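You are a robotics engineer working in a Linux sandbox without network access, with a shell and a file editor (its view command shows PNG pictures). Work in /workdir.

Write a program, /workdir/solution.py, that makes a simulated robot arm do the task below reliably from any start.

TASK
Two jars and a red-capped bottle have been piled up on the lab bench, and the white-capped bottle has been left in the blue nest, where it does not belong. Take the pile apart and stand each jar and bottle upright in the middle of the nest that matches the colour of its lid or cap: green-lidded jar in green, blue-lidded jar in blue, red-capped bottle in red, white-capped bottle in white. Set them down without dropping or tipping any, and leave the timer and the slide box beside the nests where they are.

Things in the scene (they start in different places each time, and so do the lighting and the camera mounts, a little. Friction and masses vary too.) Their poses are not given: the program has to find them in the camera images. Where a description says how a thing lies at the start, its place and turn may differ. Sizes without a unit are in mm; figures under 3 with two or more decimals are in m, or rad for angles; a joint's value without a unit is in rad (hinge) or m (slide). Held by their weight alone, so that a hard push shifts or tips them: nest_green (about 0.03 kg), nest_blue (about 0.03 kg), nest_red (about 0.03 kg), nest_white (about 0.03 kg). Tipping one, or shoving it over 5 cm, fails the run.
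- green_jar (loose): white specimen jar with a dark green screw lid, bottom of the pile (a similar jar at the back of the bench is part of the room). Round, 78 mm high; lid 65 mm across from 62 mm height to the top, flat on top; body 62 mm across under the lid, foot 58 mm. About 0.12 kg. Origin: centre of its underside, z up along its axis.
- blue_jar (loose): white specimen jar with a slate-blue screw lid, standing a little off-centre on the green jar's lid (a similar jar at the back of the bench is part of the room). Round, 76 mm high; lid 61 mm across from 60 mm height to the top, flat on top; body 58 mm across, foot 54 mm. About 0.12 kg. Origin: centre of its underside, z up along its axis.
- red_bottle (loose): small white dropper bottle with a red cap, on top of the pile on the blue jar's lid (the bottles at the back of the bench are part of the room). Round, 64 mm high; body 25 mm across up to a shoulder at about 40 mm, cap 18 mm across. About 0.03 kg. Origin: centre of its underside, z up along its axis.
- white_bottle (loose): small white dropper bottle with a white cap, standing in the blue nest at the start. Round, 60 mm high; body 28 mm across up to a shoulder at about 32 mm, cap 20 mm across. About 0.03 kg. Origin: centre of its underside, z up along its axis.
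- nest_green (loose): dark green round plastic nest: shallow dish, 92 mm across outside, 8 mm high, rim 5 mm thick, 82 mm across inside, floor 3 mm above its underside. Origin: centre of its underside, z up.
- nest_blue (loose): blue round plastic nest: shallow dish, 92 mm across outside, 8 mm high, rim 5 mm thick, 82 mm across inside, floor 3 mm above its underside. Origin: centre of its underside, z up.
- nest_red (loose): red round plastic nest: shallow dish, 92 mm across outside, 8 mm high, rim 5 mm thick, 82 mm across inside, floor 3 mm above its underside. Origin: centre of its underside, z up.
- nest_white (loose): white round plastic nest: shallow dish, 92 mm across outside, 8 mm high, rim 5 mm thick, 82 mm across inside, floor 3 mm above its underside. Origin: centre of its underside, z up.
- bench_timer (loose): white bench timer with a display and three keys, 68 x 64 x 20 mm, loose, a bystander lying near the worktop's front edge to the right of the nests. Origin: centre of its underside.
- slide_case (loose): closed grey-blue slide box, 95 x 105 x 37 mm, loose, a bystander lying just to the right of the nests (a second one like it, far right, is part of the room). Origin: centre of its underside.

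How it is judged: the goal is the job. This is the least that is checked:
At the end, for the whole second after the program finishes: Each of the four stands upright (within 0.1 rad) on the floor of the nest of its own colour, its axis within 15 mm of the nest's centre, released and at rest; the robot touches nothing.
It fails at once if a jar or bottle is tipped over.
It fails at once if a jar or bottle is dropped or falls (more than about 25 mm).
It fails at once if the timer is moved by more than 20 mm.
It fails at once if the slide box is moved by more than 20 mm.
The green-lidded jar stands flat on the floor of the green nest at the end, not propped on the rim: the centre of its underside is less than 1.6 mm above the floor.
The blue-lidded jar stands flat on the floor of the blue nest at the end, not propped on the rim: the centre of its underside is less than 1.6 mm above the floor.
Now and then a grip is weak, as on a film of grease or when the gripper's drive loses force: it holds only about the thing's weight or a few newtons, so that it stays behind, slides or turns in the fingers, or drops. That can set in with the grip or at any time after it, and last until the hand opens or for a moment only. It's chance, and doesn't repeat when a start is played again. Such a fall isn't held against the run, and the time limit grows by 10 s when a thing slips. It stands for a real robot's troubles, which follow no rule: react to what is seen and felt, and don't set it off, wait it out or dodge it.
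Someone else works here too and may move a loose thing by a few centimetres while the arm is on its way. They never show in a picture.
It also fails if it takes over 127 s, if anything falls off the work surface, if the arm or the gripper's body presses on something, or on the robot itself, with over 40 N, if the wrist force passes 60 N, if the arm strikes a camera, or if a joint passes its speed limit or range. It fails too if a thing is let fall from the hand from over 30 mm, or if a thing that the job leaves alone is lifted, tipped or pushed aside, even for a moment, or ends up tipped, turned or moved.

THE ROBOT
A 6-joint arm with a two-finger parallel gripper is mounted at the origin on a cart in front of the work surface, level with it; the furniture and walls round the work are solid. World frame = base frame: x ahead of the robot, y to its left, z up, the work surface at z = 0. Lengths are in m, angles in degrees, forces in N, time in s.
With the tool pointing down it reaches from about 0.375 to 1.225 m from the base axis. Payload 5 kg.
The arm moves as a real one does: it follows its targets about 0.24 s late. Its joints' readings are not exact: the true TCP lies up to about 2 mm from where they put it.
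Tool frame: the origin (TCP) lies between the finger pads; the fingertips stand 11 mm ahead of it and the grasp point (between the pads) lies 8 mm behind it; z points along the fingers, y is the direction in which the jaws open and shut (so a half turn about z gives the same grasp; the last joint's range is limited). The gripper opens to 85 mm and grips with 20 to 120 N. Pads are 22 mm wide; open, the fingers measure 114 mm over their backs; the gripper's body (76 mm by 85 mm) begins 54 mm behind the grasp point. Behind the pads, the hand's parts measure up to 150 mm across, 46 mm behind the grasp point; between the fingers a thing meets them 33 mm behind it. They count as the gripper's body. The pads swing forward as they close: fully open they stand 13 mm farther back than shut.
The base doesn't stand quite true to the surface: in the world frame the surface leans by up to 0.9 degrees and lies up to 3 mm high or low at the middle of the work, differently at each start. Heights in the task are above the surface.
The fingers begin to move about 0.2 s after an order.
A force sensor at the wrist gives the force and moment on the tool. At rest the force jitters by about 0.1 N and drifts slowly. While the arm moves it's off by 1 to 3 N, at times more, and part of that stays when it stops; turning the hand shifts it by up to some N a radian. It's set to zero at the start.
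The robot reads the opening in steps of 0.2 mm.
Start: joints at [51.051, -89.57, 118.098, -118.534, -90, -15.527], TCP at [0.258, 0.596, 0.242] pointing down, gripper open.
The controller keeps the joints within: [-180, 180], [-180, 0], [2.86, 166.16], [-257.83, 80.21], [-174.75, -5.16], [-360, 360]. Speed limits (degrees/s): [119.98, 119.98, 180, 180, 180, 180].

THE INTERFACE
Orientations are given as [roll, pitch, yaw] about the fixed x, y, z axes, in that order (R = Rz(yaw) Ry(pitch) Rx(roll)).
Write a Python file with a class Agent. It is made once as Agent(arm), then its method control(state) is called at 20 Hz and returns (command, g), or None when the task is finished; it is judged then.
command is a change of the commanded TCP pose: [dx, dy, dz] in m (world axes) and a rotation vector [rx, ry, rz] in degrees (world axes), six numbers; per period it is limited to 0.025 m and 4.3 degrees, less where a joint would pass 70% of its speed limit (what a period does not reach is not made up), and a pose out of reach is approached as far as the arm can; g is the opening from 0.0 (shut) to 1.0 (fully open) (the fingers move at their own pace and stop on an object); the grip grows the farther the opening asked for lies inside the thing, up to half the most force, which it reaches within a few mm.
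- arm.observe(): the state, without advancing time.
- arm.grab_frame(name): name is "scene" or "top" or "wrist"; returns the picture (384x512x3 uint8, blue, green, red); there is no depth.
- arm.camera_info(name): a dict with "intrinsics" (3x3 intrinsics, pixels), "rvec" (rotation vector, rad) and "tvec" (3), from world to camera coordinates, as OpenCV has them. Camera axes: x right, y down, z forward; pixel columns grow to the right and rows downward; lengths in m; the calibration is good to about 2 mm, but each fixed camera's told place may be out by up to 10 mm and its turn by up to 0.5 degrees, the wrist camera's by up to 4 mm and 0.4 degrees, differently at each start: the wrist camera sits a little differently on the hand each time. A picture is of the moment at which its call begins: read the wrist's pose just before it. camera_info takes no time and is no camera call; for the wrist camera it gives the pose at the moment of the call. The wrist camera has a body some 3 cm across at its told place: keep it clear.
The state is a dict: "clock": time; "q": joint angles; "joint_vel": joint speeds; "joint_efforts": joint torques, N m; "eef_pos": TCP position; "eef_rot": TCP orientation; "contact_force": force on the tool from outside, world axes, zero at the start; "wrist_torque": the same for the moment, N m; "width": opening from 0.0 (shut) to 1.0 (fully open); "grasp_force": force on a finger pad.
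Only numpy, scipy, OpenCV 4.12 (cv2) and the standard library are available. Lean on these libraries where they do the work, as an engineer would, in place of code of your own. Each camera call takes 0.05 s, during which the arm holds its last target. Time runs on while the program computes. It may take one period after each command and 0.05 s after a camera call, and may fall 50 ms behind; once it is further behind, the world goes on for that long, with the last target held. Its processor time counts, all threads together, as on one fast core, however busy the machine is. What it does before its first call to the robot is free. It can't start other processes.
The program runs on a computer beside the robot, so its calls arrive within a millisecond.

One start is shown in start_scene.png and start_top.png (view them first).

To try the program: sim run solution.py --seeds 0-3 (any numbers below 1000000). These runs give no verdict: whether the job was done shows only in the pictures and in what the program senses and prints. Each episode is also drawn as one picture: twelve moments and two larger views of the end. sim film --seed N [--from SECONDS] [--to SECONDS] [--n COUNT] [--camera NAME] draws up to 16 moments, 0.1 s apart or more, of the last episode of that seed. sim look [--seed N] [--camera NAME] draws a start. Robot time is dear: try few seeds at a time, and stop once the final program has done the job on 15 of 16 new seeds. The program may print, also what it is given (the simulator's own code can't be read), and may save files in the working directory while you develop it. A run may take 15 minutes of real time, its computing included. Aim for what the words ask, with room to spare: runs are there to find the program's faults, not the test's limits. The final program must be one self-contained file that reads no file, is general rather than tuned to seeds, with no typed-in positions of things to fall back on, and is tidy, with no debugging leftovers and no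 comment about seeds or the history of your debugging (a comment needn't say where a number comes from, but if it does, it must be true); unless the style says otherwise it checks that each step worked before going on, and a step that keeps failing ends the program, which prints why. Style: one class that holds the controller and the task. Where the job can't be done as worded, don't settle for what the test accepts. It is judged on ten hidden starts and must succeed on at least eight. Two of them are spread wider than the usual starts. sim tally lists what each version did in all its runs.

View /workdir/start_scene.png

View /workdir/start_top.png

```bash
cd /workdir; ls -la; sim --help; nproc; python3 -V
```

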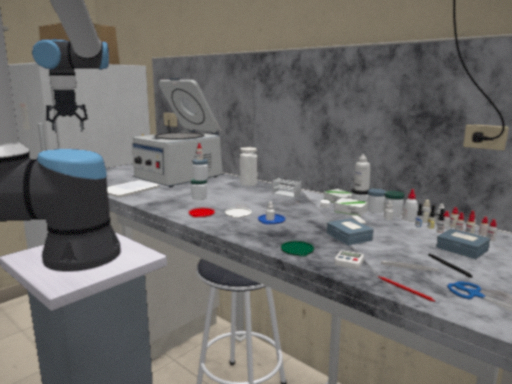

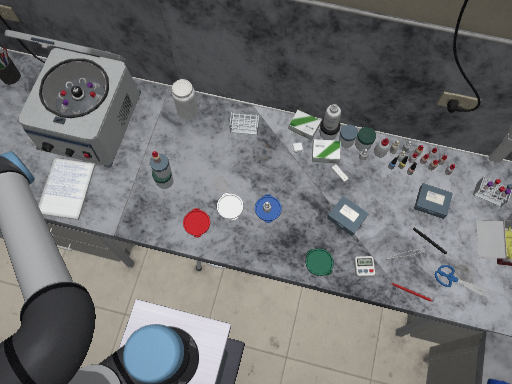

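```text
total 620
drwxr-xr-x  3 agent agent   4096 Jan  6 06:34 .
drwxr-xr-x 23 root  root    4096 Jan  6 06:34 ..
drwxr-xr-x  2 agent agent   4096 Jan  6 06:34 pics
-rw-r--r--  1 agent agent 294764 Jan  1  1970 start_scene.png
-rw-r--r--  1 agent agent 325525 Jan  1  1970 start_top.png
usage: sim [-h] {run,look,film,tally} ...

positional arguments:
  {run,look,film,tally}

options:
  -h, --help            show this help message and exit
4
Python 3.13.15
```

```bash
cd /workdir; sim run --help; sim look --help; sim film --help; ls pics; python3 -c "import scipy,cv2,numpy;print(scipy.__version__,numpy.__version__)"; for s in 1 2 3 4 5 6; do sim look --seed $s --camera top; done; sim look --seed 1 --camera wrist
```

```text
usage: sim run [-h] [--seeds SEEDS] [--film] program

positional arguments:
  program

options:
  -h, --help     show this help message and exit
  --seeds SEEDS
  --film
usage: sim look [-h] [--seed SEED] [--camera CAMERA]

options:
  -h, --help       show this help message and exit
  --seed SEED
  --camera CAMERA
usage: sim film [-h] [--seed SEED] [--from START] [--to STOP] [--n N]
                [--camera CAMERA]

options:
  -h, --help       show this help message and exit
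  --seed SEED
  --from START
  --to STOP
  --n N
  --camera CAMERA
1.16.1 2.3.5
picture: /workdir/pics/look_1.png
picture: /workdir/pics/look_2.png
picture: /workdir/pics/look_3.png
picture: /workdir/pics/look_4.png
picture: /workdir/pics/look_5.png
picture: /workdir/pics/look_6.png
picture: /workdir/pics/look_7.png
```

```bash
cd /workdir; python3 -c "
import cv2,numpy as np
im=[cv2.imread(f'pics/look_{i}.png') for i in range(1,8)]
print([i.shape for i in im])
cv2.imwrite('pics/m.png',np.vstack([np.hstack(im[:3]),np.hstack(im[3:6])]))"
```

View /workdir/pics/m.png

View /workdir/pics/look_7.png

```text
[(384, 512, 3), (384, 512, 3), (384, 512, 3), (384, 512, 3), (384, 512, 3), (384, 512, 3), (384, 512, 3)]
```

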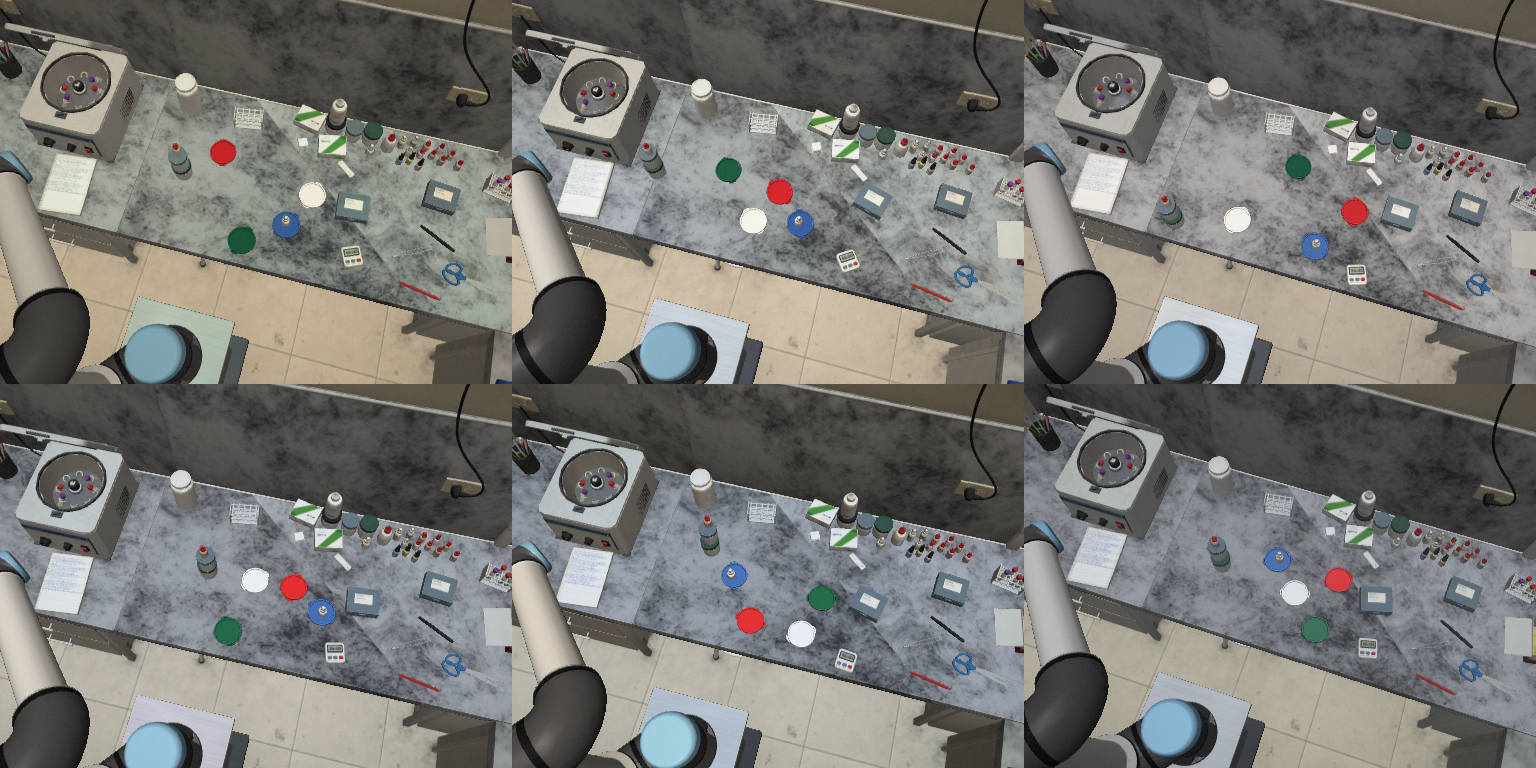

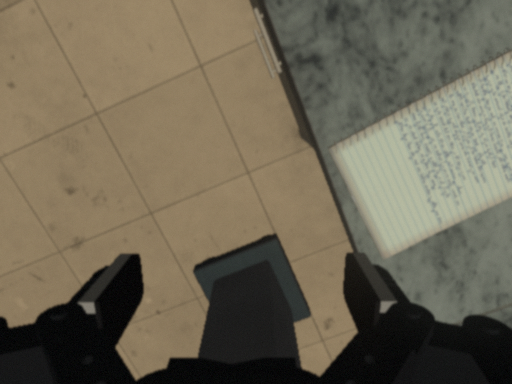

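```bash
cd /workdir; mkdir -p d; cat > probe.py <<'E'
import numpy as np, pickle, time, os
class Agent:
    def __init__(s,arm): s.arm=arm
    def control(s,st):
        a=s.arm; D={'st':st}
        for n in ['scene','top','wrist']:
            D[n]=(a.camera_info(n),a.grab_frame(n))
        k=len([f for f in os.listdir('/workdir/d') if f.startswith('p')])
        pickle.dump(D,open(f'/workdir/d/p{time.time():.3f}.pkl','wb'))
        if k==0:
            print(st)
            for n in ['scene','top','wrist']: print(D[n][0])
        return None
E
time sim run probe.py --seeds 0-11; ls d pics
```

```text
seed 0: ran (1.45 s)
  peaks (forces smoothed over 0.04 s; joint_speed as a share of its limit): {'wrist_N': 0.03, 'joint_speed': 0.0}
seed 1: ran (1.45 s)
  peaks (forces smoothed over 0.04 s; joint_speed as a share of its limit): {'wrist_N': 0.03, 'joint_speed': 0.0}
seed 2: ran (1.45 s)
  peaks (forces smoothed over 0.04 s; joint_speed as a share of its limit): {'wrist_N': 0.03, 'joint_speed': 0.0}
  printed:
    {'clock': 0.0, 'q': array([  51.05150875,  -89.57017073,  118.0985815 , -118.53337253,
            -90.00073462,  -15.5263267 ]), 'joint_vel': array([-0.04653027, -0.07346201,  0.11960072,  0.05617696,  0.11432101,
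           -0.14859164]), 'joint_efforts': array([ 1.19148403e-01, -4.31186515e+01, -4.12634840e+01, -4.09459551e+00,
           -1.31847703e-02, -2.63178294e-03]), 'eef_pos': array([0.25838174, 0.59645248, 0.2423367 ]), 'eef_rot': array([ 1.79997964e+02, -4.58405308e-03,  6.65778355e+01]), 'contact_force': array([0., 0., 0.]), 'wrist_torque': array([-0.00016594,  0.00157044,  0.00118426]), 'grasp_force': 0.0, 'width': 0.9991686182669789}
    {'intrinsics': array([[407.94858764,   0.        , 254.27529895],
           [  0.        , 407.94858764, 187.49814117],
           [  0.        ,   0.        ,   1.        ]]), 'rvec': array([ 1.67078433, -0.75728438,  0.59786912]), 'tvec': array([-0.47018981,  0.1788635 ,  1.08818004])}
    {'intrinsics': array([[508.28001508,   0.        , 259.51917117],
           [  0.        , 508.28001508, 194.63685149],
           [  0.        ,   0.        ,   1.        ]]), 'rvec': array([ 2.2193033 , -1.72029701,  0.30863521]), 'tvec': array([-0.2624594 ,  0.51352854,  1.57368938])}
    {'intrinsics': array([[340.02452398,   0.        , 258.45776014],
           [  0.        , 340.02452398, 191.97423786],
           [  0.        ,   0.        ,   1.        ]]), 'rvec': array([-2.80217491,  0.58213196,  0.08396478]), 'tvec': array([-0.0030256 ,  0.58770987,  0.56157902])}
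seed 3: ran (1.45 s)
  peaks (forces smoothed over 0.04 s; joint_speed as a share of its limit): {'wrist_N': 0.03, 'joint_speed': 0.0}
seed 4: ran (1.45 s)
  peaks (forces smoothed over 0.04 s; joint_speed as a share of its limit): {'wrist_N': 0.03, 'joint_speed': 0.0}
seed 5: ran (1.45 s)
  peaks (forces smoothed over 0.04 s; joint_speed as a share of its limit): {'wrist_N': 0.05, 'joint_speed': 0.0}
seed 6: ran (1.45 s)
  peaks (forces smoothed over 0.04 s; joint_speed as a share of its limit): {'wrist_N': 0.03, 'joint_speed': 0.0}
seed 7: ran (1.45 s)
  peaks (forces smoothed over 0.04 s; joint_speed as a share of its limit): {'wrist_N': 0.03, 'joint_speed': 0.0}
seed 8: ran (1.45 s)
  peaks (forces smoothed over 0.04 s; joint_speed as a share of its limit): {'wrist_N': 0.02, 'joint_speed': 0.0}
seed 9: ran (1.45 s)
  peaks (forces smoothed over 0.04 s; joint_speed as a share of its limit): {'wrist_N': 0.02, 'joint_speed': 0.0}
seed 10: ran (1.45 s)
  peaks (forces smoothed over 0.04 s; joint_speed as a share of its limit): {'wrist_N': 0.02, 'joint_speed': 0.0}
seed 11: ran (1.45 s)
  peaks (forces smoothed over 0.04 s; joint_speed as a share of its limit): {'wrist_N': 0.03, 'joint_speed': 0.0}
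12 run
d:
p1799217352.362.pkl
p1799217352.378.pkl
p1799217352.574.pkl
p1799217353.272.pkl
p1799217355.608.pkl
p1799217355.846.pkl
p1799217355.918.pkl
p1799217357.150.pkl
p1799217359.796.pkl
p1799217360.109.pkl
p1799217360.362.pkl
p1799217361.368.pkl

pics:
look_1.png
look_2.png
look_3.png
look_4.png
look_5.png
look_6.png
look_7.png
m.png

real	0m12.936s
user	0m0.034s
sys	0m0.000s
```

```bash
cd /workdir; cat > an.py <<'E'
import pickle,glob,cv2,numpy as np
from scipy.spatial.transform import Rotation as R
np.set_printoptions(precision=4,suppress=True)
tops=[];sc=[]
for f in sorted(glob.glob('d/p*.pkl')):
    D=pickle.load(open(f,'rb')); st=D['st']
    Rt=R.from_euler('xyz',st['eef_rot'],degrees=True).as_matrix()
    out=[]
    for n in ['scene','top','wrist']:
        c=D[n][0]; Rc=R.from_rotvec(c['rvec']).as_matrix(); C=-Rc.T@c['tvec']
        if n=='wrist': print(out,Rt.T@(C-st['eef_pos']),R.from_matrix(Rt.T@Rc.T).as_euler('xyz',degrees=True),c['intrinsics'][[0,0,1],[0,2,2]])
        out.append(C)
    c=D['top'][0]; Rc=R.from_rotvec(c['rvec']).as_matrix()
    H=c['intrinsics']@np.c_[Rc[:,0],Rc[:,1],c['tvec']]
    # ortho 2mm/px: col -> -y, row -> -x
    A=np.array([[0,-.002,1.15],[-.002,0,.65],[0,0,1]])
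    o=cv2.warpPerspective(D['top'][1],H@A,(600,400),flags=cv2.WARP_INVERSE_MAP|cv2.INTER_CUBIC)
    tops.append(o); sc.append(cv2.resize(D['scene'][1][120:290,130:400],None,fx=2.2,fy=2.2,interpolation=cv2.INTER_CUBIC))
cv2.imwrite('pics/m.png',np.vstack([np.hstack(tops[i:i+3]) for i in range(0,12,3)]))
cv2.imwrite('pics/m2.png',np.vstack([np.hstack(sc[i:i+3]) for i in range(0,12,3)]))
E
python3 an.py
```

View /workdir/pics/m.png

View /workdir/pics/m2.png

```text
[array([-0.4529, -1.0304,  0.4128]), array([-0.0337, -0.3181,  1.6452])] [ 0.0717  0.0039 -0.1318] [-16.3013  -0.0266  90.0531] [340.0245 258.4578 191.9742]
[array([-0.4471, -1.0153,  0.4088]), array([-0.0389, -0.3082,  1.6315])] [ 0.0717  0.0039 -0.1317] [-16.3025  -0.0253  90.0533] [340.0245 258.4578 191.9742]
[array([-0.4226, -1.0091,  0.4324]), array([ 0.001 , -0.2902,  1.6229])] [ 0.0717  0.0039 -0.1317] [-16.3025  -0.0262  90.0527] [340.0245 258.4578 191.9742]
[array([-0.4457, -1.0325,  0.4162]), array([-0.0135, -0.2959,  1.6251])] [ 0.0717  0.0038 -0.1317] [-16.3015  -0.0261  90.0538] [340.0245 258.4578 191.9742]
[array([-0.4314, -1.002 ,  0.4586]), array([-0.0022, -0.2886,  1.619 ])] [ 0.0717  0.0039 -0.1318] [-16.3013  -0.0257  90.0533] [340.0245 258.4578 191.9742]
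[array([-0.4224, -0.9983,  0.4569]), array([-0.018 , -0.3153,  1.6515])] [ 0.0717  0.0038 -0.1317] [-16.3027  -0.0272  90.0516] [340.0245 258.4578 191.9742]
[array([-0.4388, -1.0038,  0.4098]), array([-0.0413, -0.3152,  1.6403])] [ 0.0717  0.0039 -0.1317] [-16.3036  -0.0262  90.0542] [340.0245 258.4578 191.9742]
[array([-0.463, -1.024,  0.4  ]), array([-0.0307, -0.303 ,  1.6079])] [ 0.0717  0.0038 -0.1317] [-16.3033  -0.0263  90.0532] [340.0245 258.4578 191.9742]
[array([-0.4564, -1.0089,  0.4452]), array([-0.0331, -0.2872,  1.6413])] [ 0.0717  0.0039 -0.1317] [-16.3032  -0.0258  90.0522] [340.0245 258.4578 191.9742]
[array([-0.4547, -1.0066,  0.4255]), array([-0.0107, -0.3099,  1.6535])] [ 0.0717  0.0039 -0.1318] [-16.301   -0.0255  90.0536] [340.0245 258.4578 191.9742]
[array([-0.4468, -0.9927,  0.4329]), array([-0.0258, -0.2879,  1.6501])] [ 0.0717  0.0039 -0.1318] [-16.3004  -0.0266  90.0535] [340.0245 258.4578 191.9742]
[array([-0.4618, -1.002 ,  0.4343]), array([-0.0511, -0.288 ,  1.61  ])] [ 0.0717  0.0039 -0.1317] [-16.3047  -0.0265  90.053 ] [340.0245 258.4578 191.9742]
```

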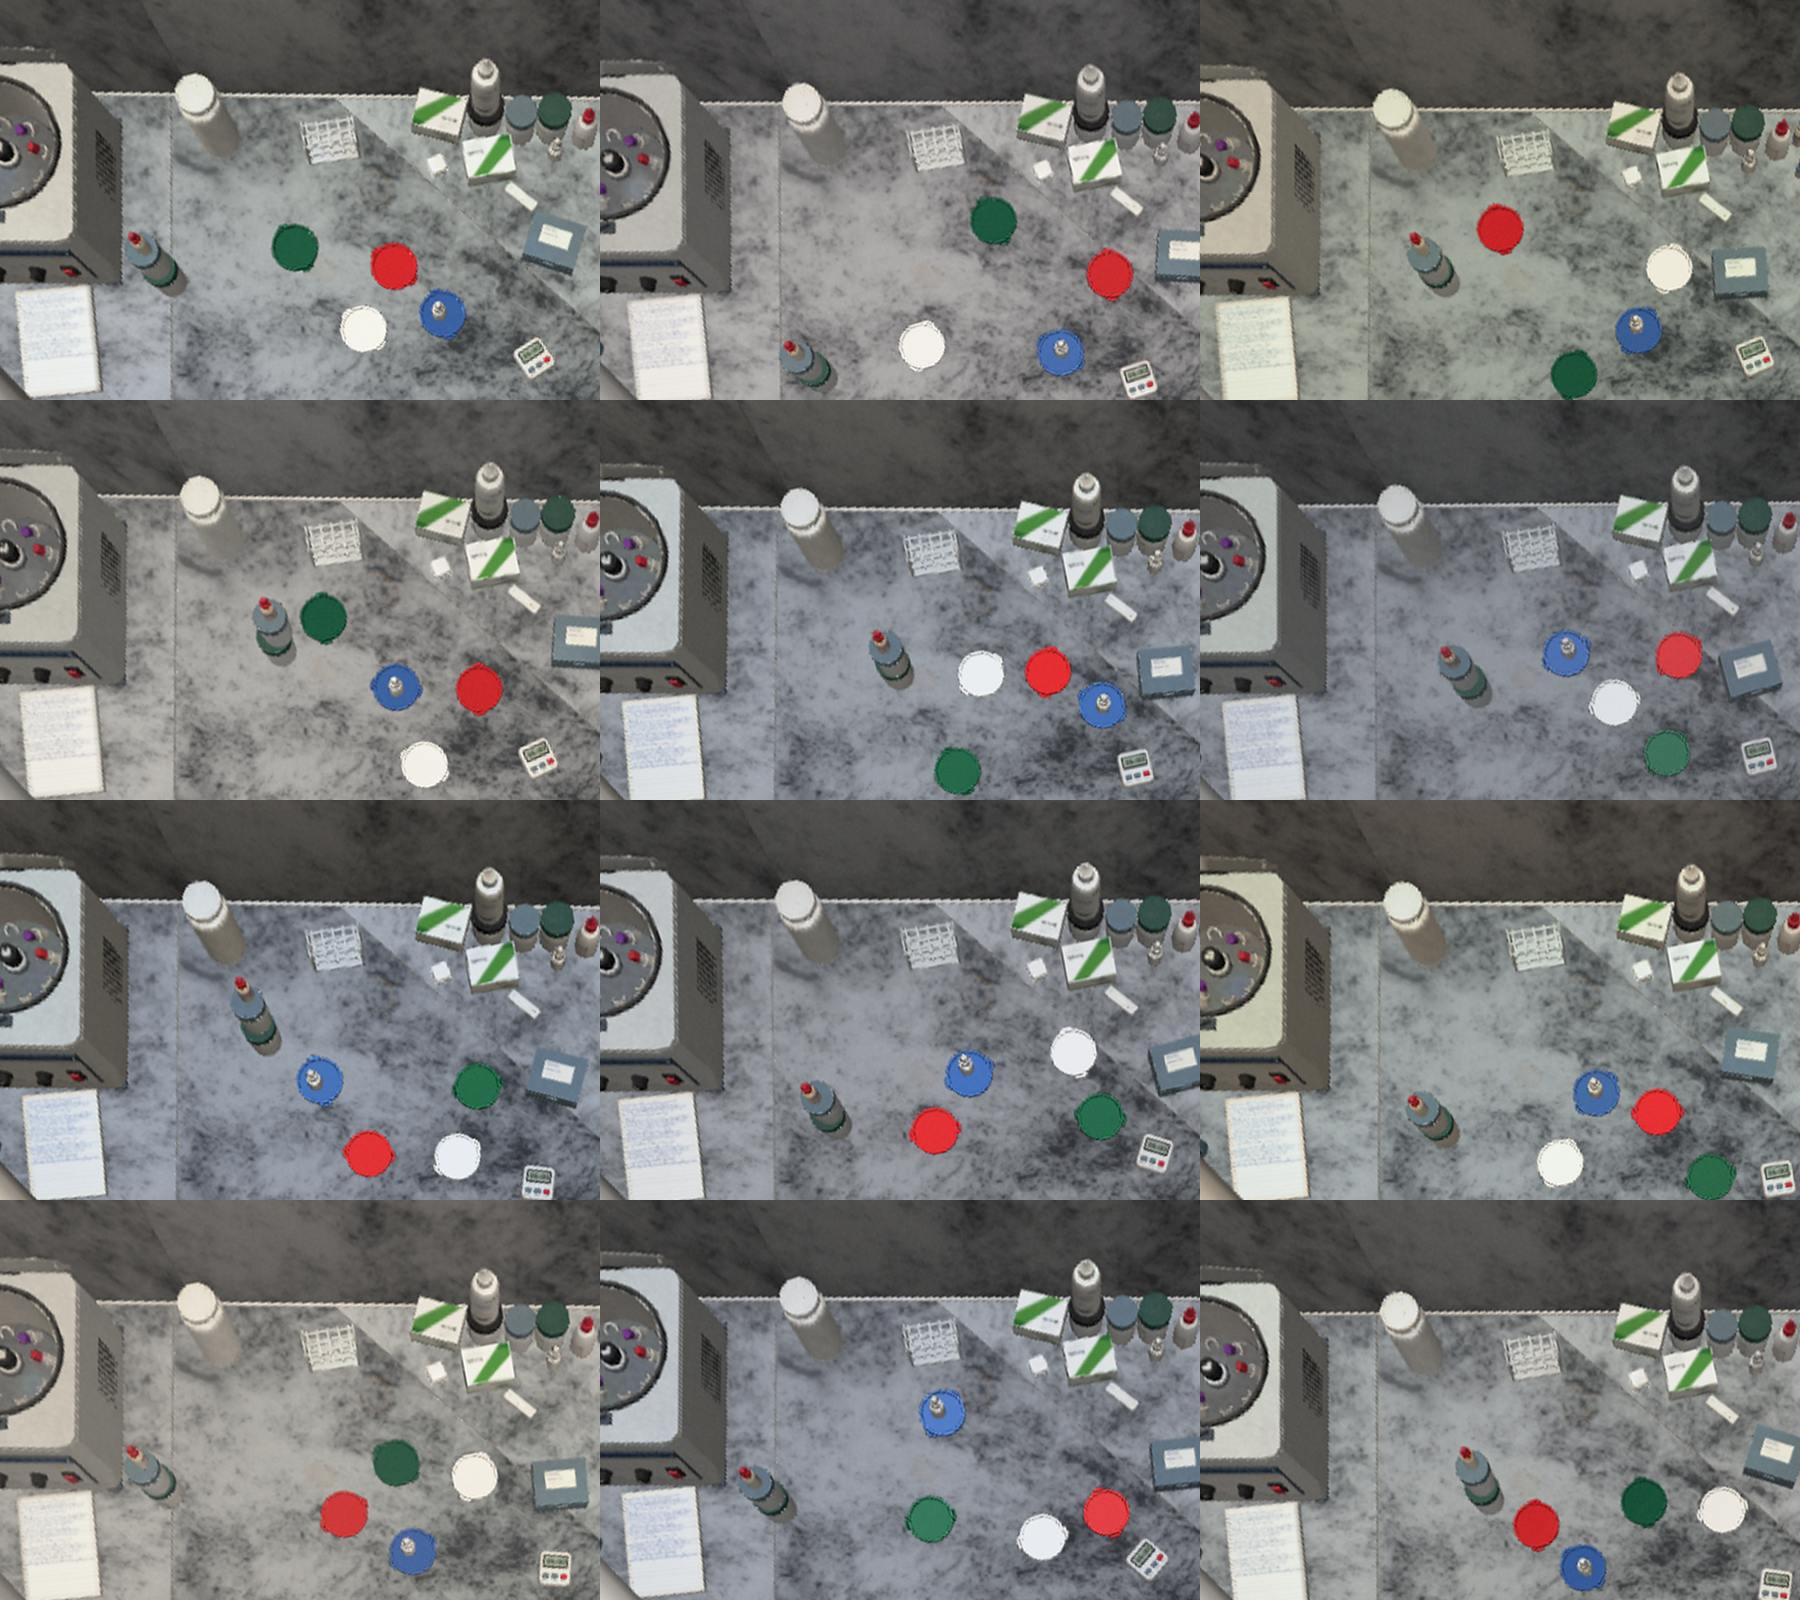

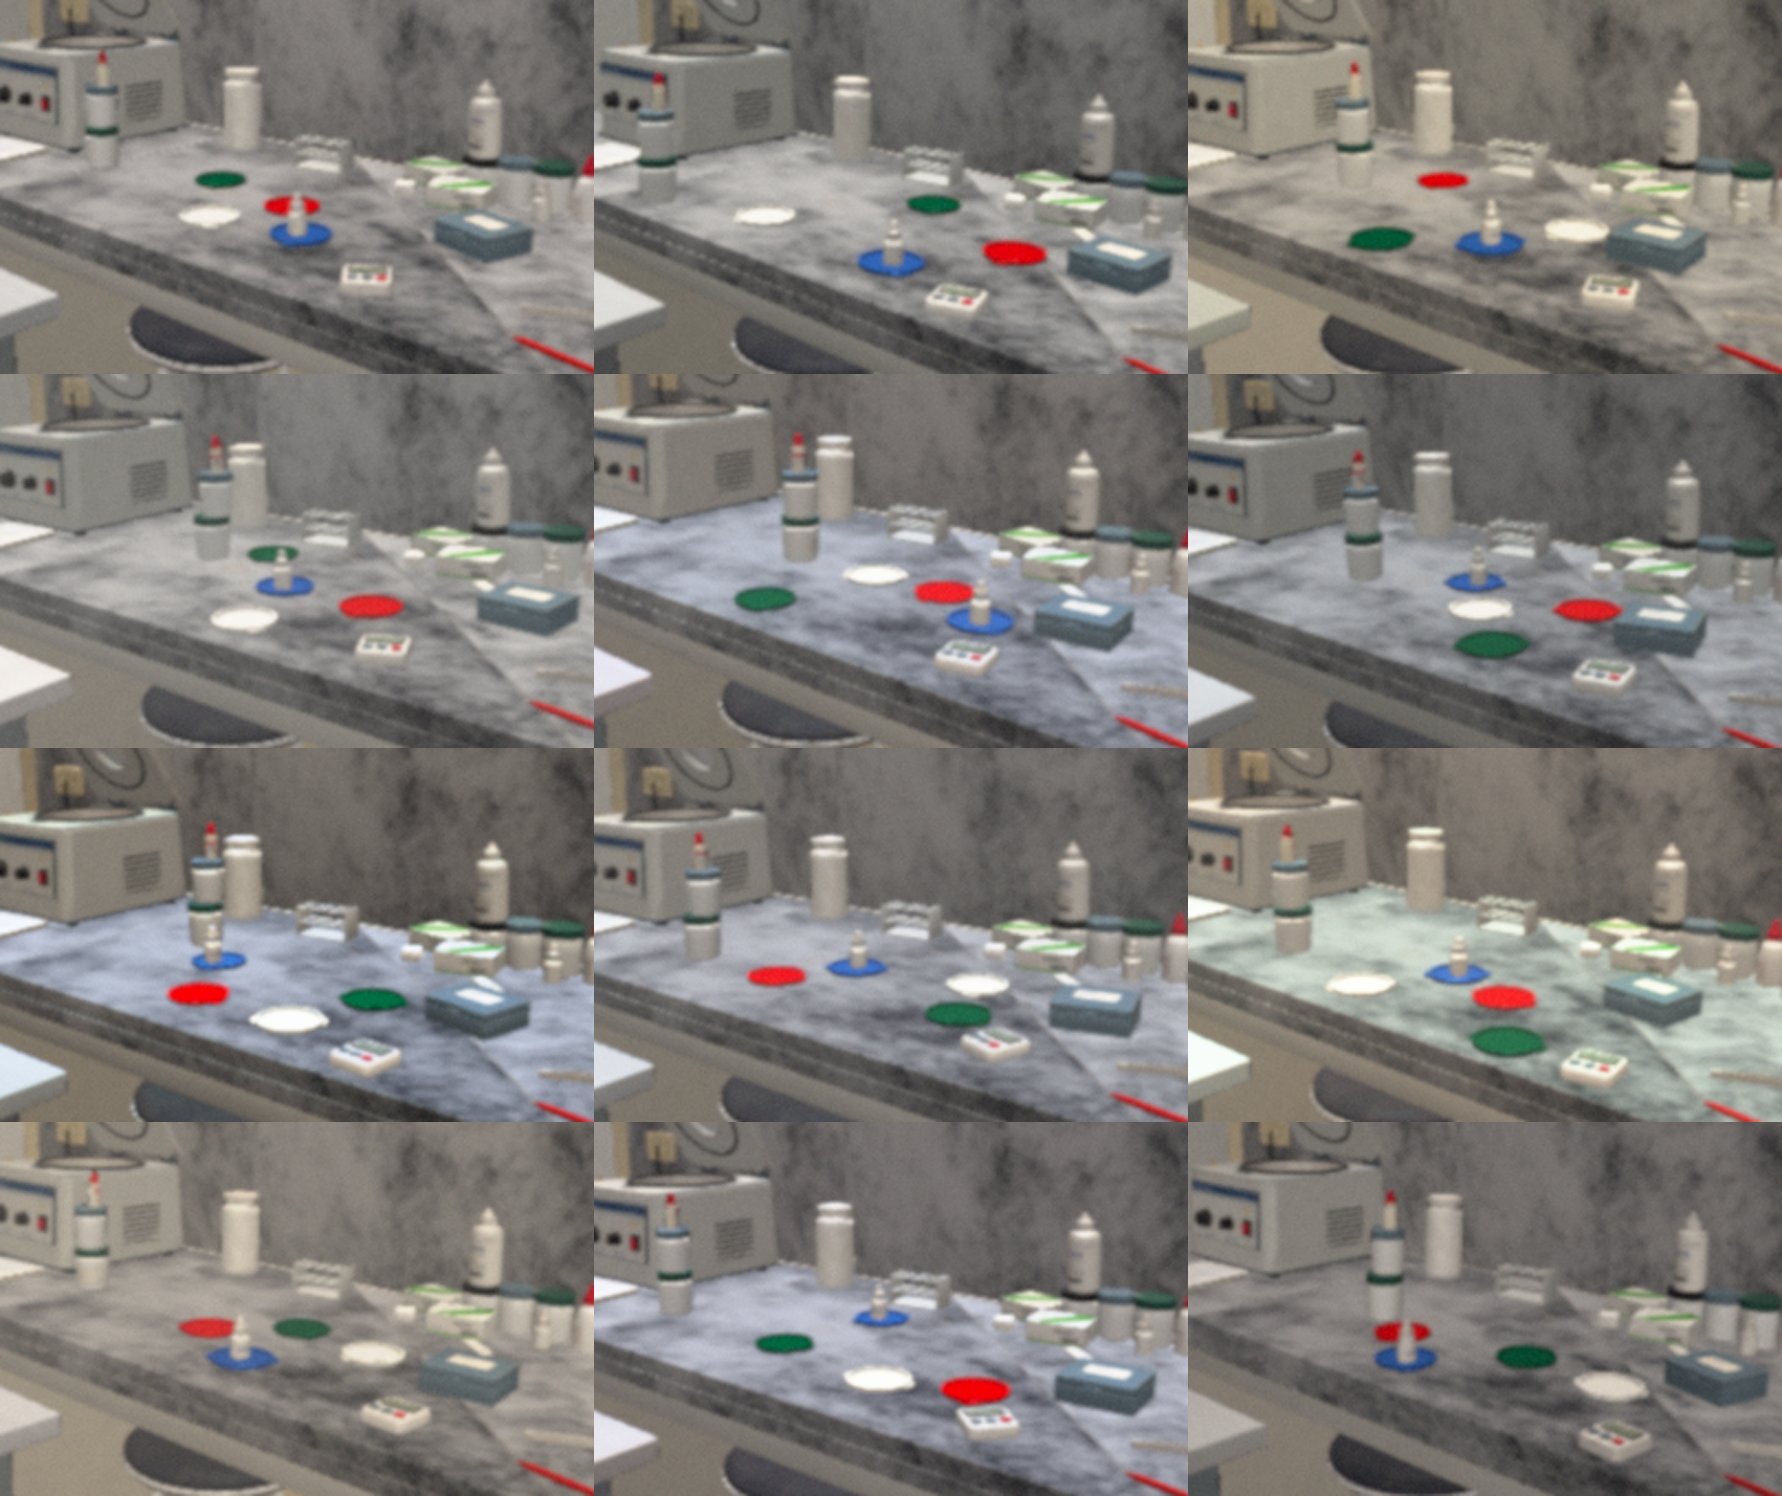

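```bash
cd /workdir; cat > an2.py <<'E'
import pickle,glob,cv2,numpy as np
ims=[pickle.load(open(f,'rb'))['wrist'][1] for f in sorted(glob.glob('d/p*.pkl'))]
t=[cv2.resize(np.hstack([i[235:335,70:170],i[235:335,325:425]]),None,fx=3,fy=3,interpolation=cv2.INTER_CUBIC) for i in ims]
m=np.vstack([np.hstack(t[i:i+3]) for i in range(0,12,3)])
cv2.imwrite('pics/m.png',(255*(m/255.)**.6).astype(np.uint8))
E
python3 an2.py
cat > probe2.py <<'E'
import numpy as np, pickle, time, cv2
from scipy.spatial.transform import Rotation as R
def bp(c,uv,z):
    Rc=R.from_rotvec(c['rvec']).as_matrix(); C=-Rc.T@c['tvec']
    d=Rc.T@np.linalg.solve(c['intrinsics'],[uv[0],uv[1],1]); return C+d*(z-C[2])/d[2]
class Agent:
    def __init__(s,arm): s.arm=arm; s.gen=None; s.g=1.; s.L=[]; s.log=[]
    def control(s,st):
        s.st=st
        if s.gen is None:
            s.p=st['eef_pos'].copy(); s.R=R.from_euler('xyz',st['eef_rot'],degrees=True); s.gen=s.run()
        s.log.append((st,s.p.copy(),s.g))
        c=next(s.gen,None)
        if c is None:
            pickle.dump((s.L,s.log),open(f'/workdir/d/v{time.time():.3f}.pkl','wb')); return None
        return c,s.g
    def move(s,p,yaw,v=.3,w=10):
        p=np.array(p,float);Rn=R.from_euler('xyz',[180,0,yaw],degrees=True)
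        d=p-s.p; rv=(Rn*s.R.inv()).as_rotvec(degrees=True)
        n=int(max(np.linalg.norm(d)/v*1.5,np.linalg.norm(rv)/70*1.5,.4)/.05)
        u=np.linspace(0,1,n+1);u=np.diff(u*u*(3-2*u))
        for k in u:
            s.p=s.p+d*k
            yield np.r_[d*k,rv*k]
        s.R=Rn
        for i in range(w): yield np.zeros(6)
    def snap(s,tag,n='wrist'):
        s.L.append((tag,s.arm.observe(),s.arm.camera_info(n),s.arm.grab_frame(n)))
        print(tag,(s.st['eef_pos']-s.p).round(4),s.st['clock'])
    def run(s):
        s.snap('top','top');s.snap('scene','scene');s.snap('start')
        _,_,c,im=s.L[0]; f=im.astype(float);b,g,r=f[...,0],f[...,1],f[...,2]
        def blobs(m,z,lo,hi):
            n,l,st,ce=cv2.connectedComponentsWithStats(m.astype(np.uint8))
            o=[(st[i,4],bp(c,ce[i],z)) for i in range(1,n) if lo<st[i,4]<hi]
            return [p for a,p in sorted(o,key=lambda t:-t[0]) if .3<p[0]<.78 and -.45<p[1]<.38]
        red=r>1.8*np.maximum(g,b)+10
        N={'red':blobs(red,.005,300,900)[0],'green':blobs((g>1.4*r+5)&(g>b),.005,300,900)[0],'blue':blobs(b>1.6*r+15,.005,300,900)[0],'white':blobs(f.min(2)>195,.005,330,900)[0]}
        pile=[p for p in blobs(red,.208,8,90) if p[1]>-.05][0]
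        print(N,pile)
        yield from s.move([.5,0,.45],-90); s.snap('survey')
        yield from s.move([*pile[:2],.28],-90); s.snap('pile')
        yield from s.move([*pile[:2],.25],-90); s.snap('pile')
        yield from s.move([*pile[:2],.25],0); s.snap('pile')
        yield from s.move([*pile[:2],.25],90); s.snap('pile')
        yield from s.move([*N['blue'][:2],.26],-90,w=0)
        for k in ['blue','white','red','green']:
            yield from s.move([*N[k][:2],.12],-90); s.snap(k)
            if k=='blue':
                yield from s.move([*N[k][:2],.12],0); s.snap(k)
E
sim run probe2.py --seeds 1-2
```

View /workdir/pics/m.png

```text
seed 1: ran (27.35 s)
  peaks (forces smoothed over 0.04 s; joint_speed as a share of its limit): {'wrist_N': 1.22, 'joint_speed': 0.4}
  printed:
    top [0. 0. 0.] 0.0
    scene [0. 0. 0.] 0.0
    start [0. 0. 0.] 0.0
    {'red': array([0.69063502, 0.04935264, 0.005     ]), 'green': array([ 0.40004403, -0.09741608,  0.005     ]), 'blue': array([ 0.48619054, -0.22796067,  0.005     ]), 'white': array([ 0.61077158, -0.28737173,  0.005     ])} [0.58771139 0.15475531 0.208     ]
    survey [-0.0001  0.0002 -0.0001] 4.0
    pile [-0.0003 -0.0005  0.0005] 5.75
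    pile [-0.     -0.      0.0004] 6.7
    pile [-0. -0. -0.] 9.15
    pile [ 0. -0.  0.] 11.6
    blue [ 0.     -0.      0.0009] 16.7
    blue [-0. -0. -0.] 19.15
    white [-0.0002  0.0001 -0.    ] 21.6
    red [-0.0001 -0.0005  0.    ] 23.85
    green [0.0005 0.0002 0.    ] 26.0
seed 2: ran (26.2 s)
  peaks (forces smoothed over 0.04 s; joint_speed as a share of its limit): {'wrist_N': 1.31, 'joint_speed': 0.44}; upsets: ['nest_green was moved 19 mm at 23.8 s']
  printed:
    top [0. 0. 0.] 0.0
    scene [0. 0. 0.] 0.0
    start [0. 0. 0.] 0.0
    {'red': array([ 0.6161731 , -0.13824031,  0.005     ]), 'green': array([0.65290524, 0.05980611, 0.005     ]), 'blue': array([ 0.51972669, -0.23642713,  0.005     ]), 'white': array([ 0.4906669 , -0.07746677,  0.005     ])} [0.58451772 0.29329888 0.208     ]
    survey [-0.0001  0.0003 -0.0001] 4.0
    pile [-0.0001 -0.0005  0.0003] 6.25
    pile [ 0.     -0.      0.0004] 7.2
    pile [0. 0. 0.] 9.65
    pile [ 0. -0.  0.] 12.1
    blue [ 0.     -0.      0.0009] 17.2
    blue [ 0. -0.  0.] 19.65
    white [ 0.0001 -0.0002  0.    ] 22.1
    red [-0.001   0.0005  0.    ] 23.3
    green [-0.0001 -0.0008  0.    ] 24.85
seed 1 drawn, picture: /workdir/pics/film_14_1.png
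seed 2 drawn, picture: /workdir/pics/film_14_2.png
2 run
```

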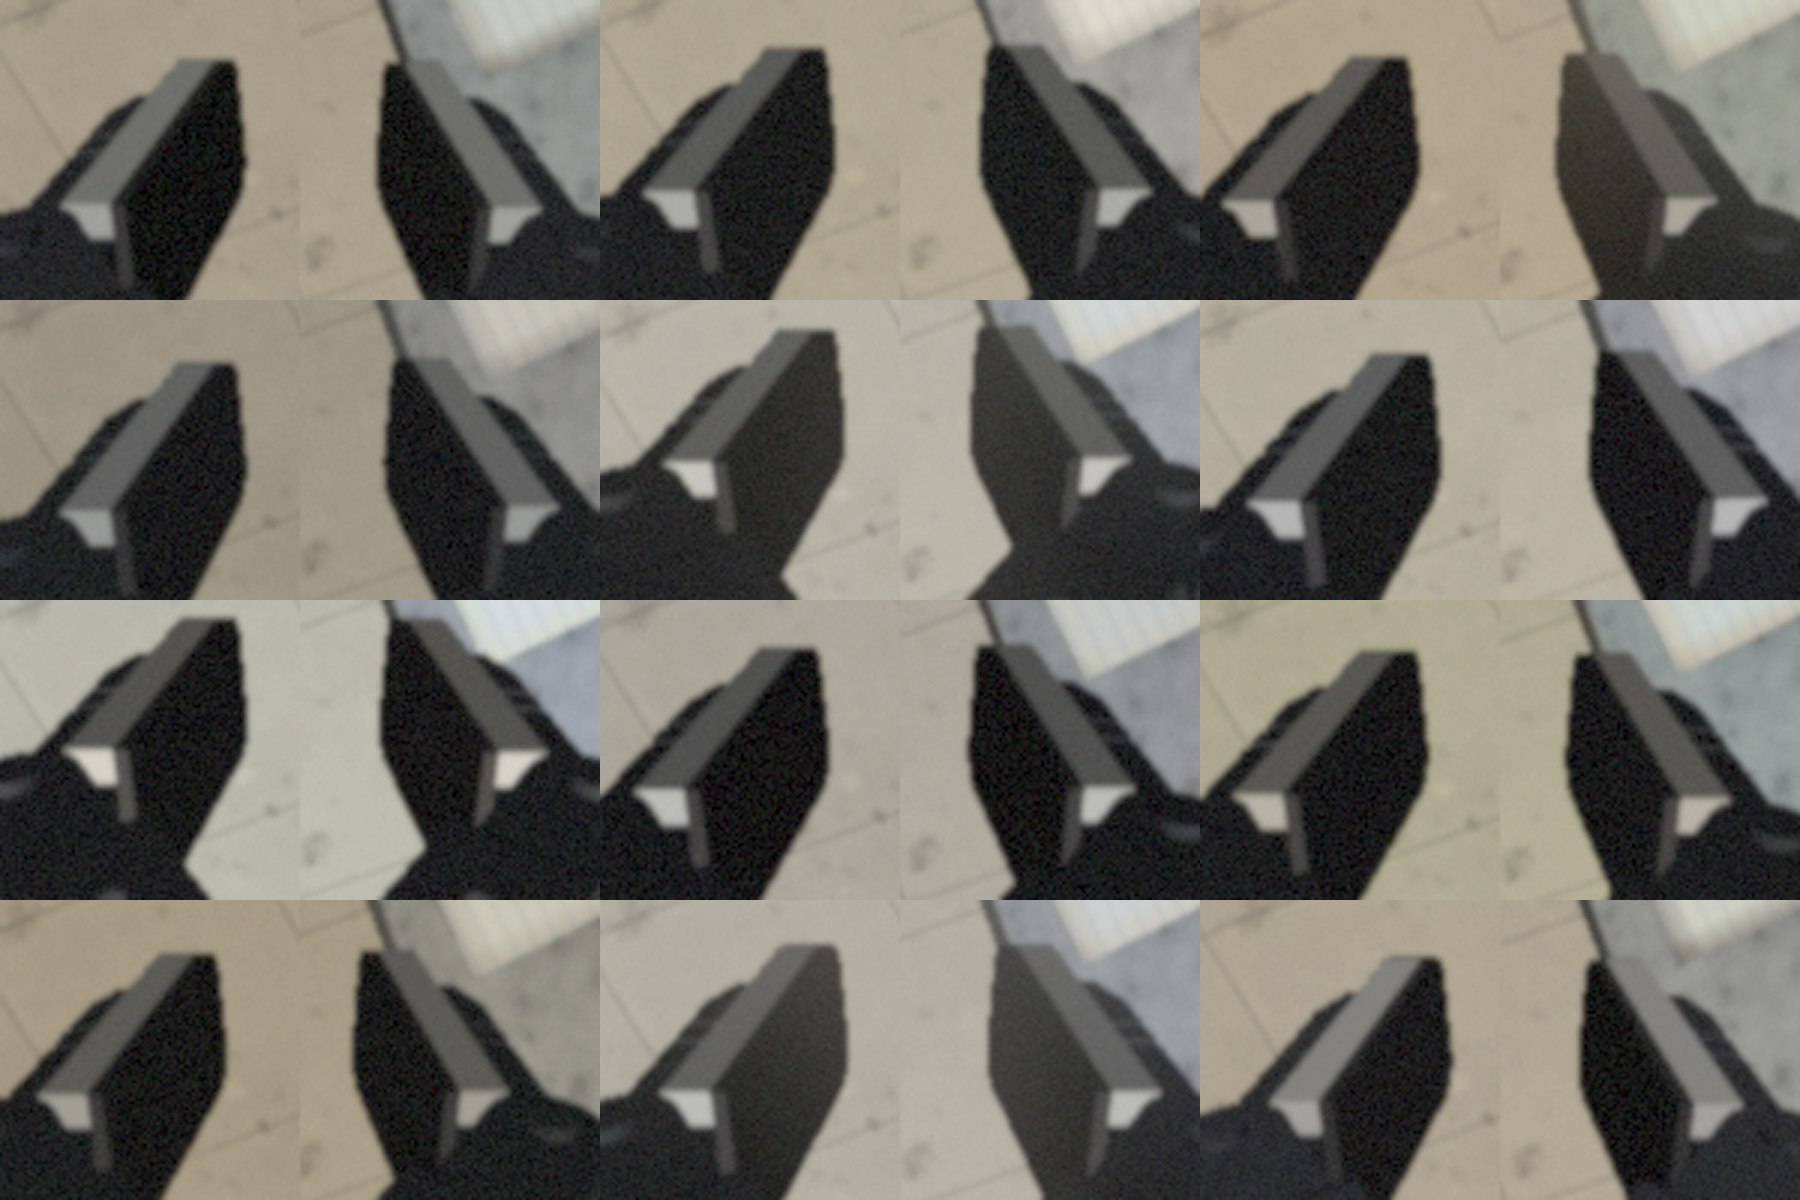

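```bash
cd /workdir; cat > an3.py <<'E'
import pickle,glob,cv2,numpy as np
for j,f in enumerate(sorted(glob.glob('d/v*.pkl'))):
    L,log=pickle.load(open(f,'rb'))
    t=[l[3] for l in L[1:13]]
    cv2.imwrite(f'pics/m{j}.png',np.vstack([np.hstack(t[i:i+4]) for i in range(0,12,4)]))
E
python3 an3.py
```

View /workdir/pics/m0.png

View /workdir/pics/m1.png

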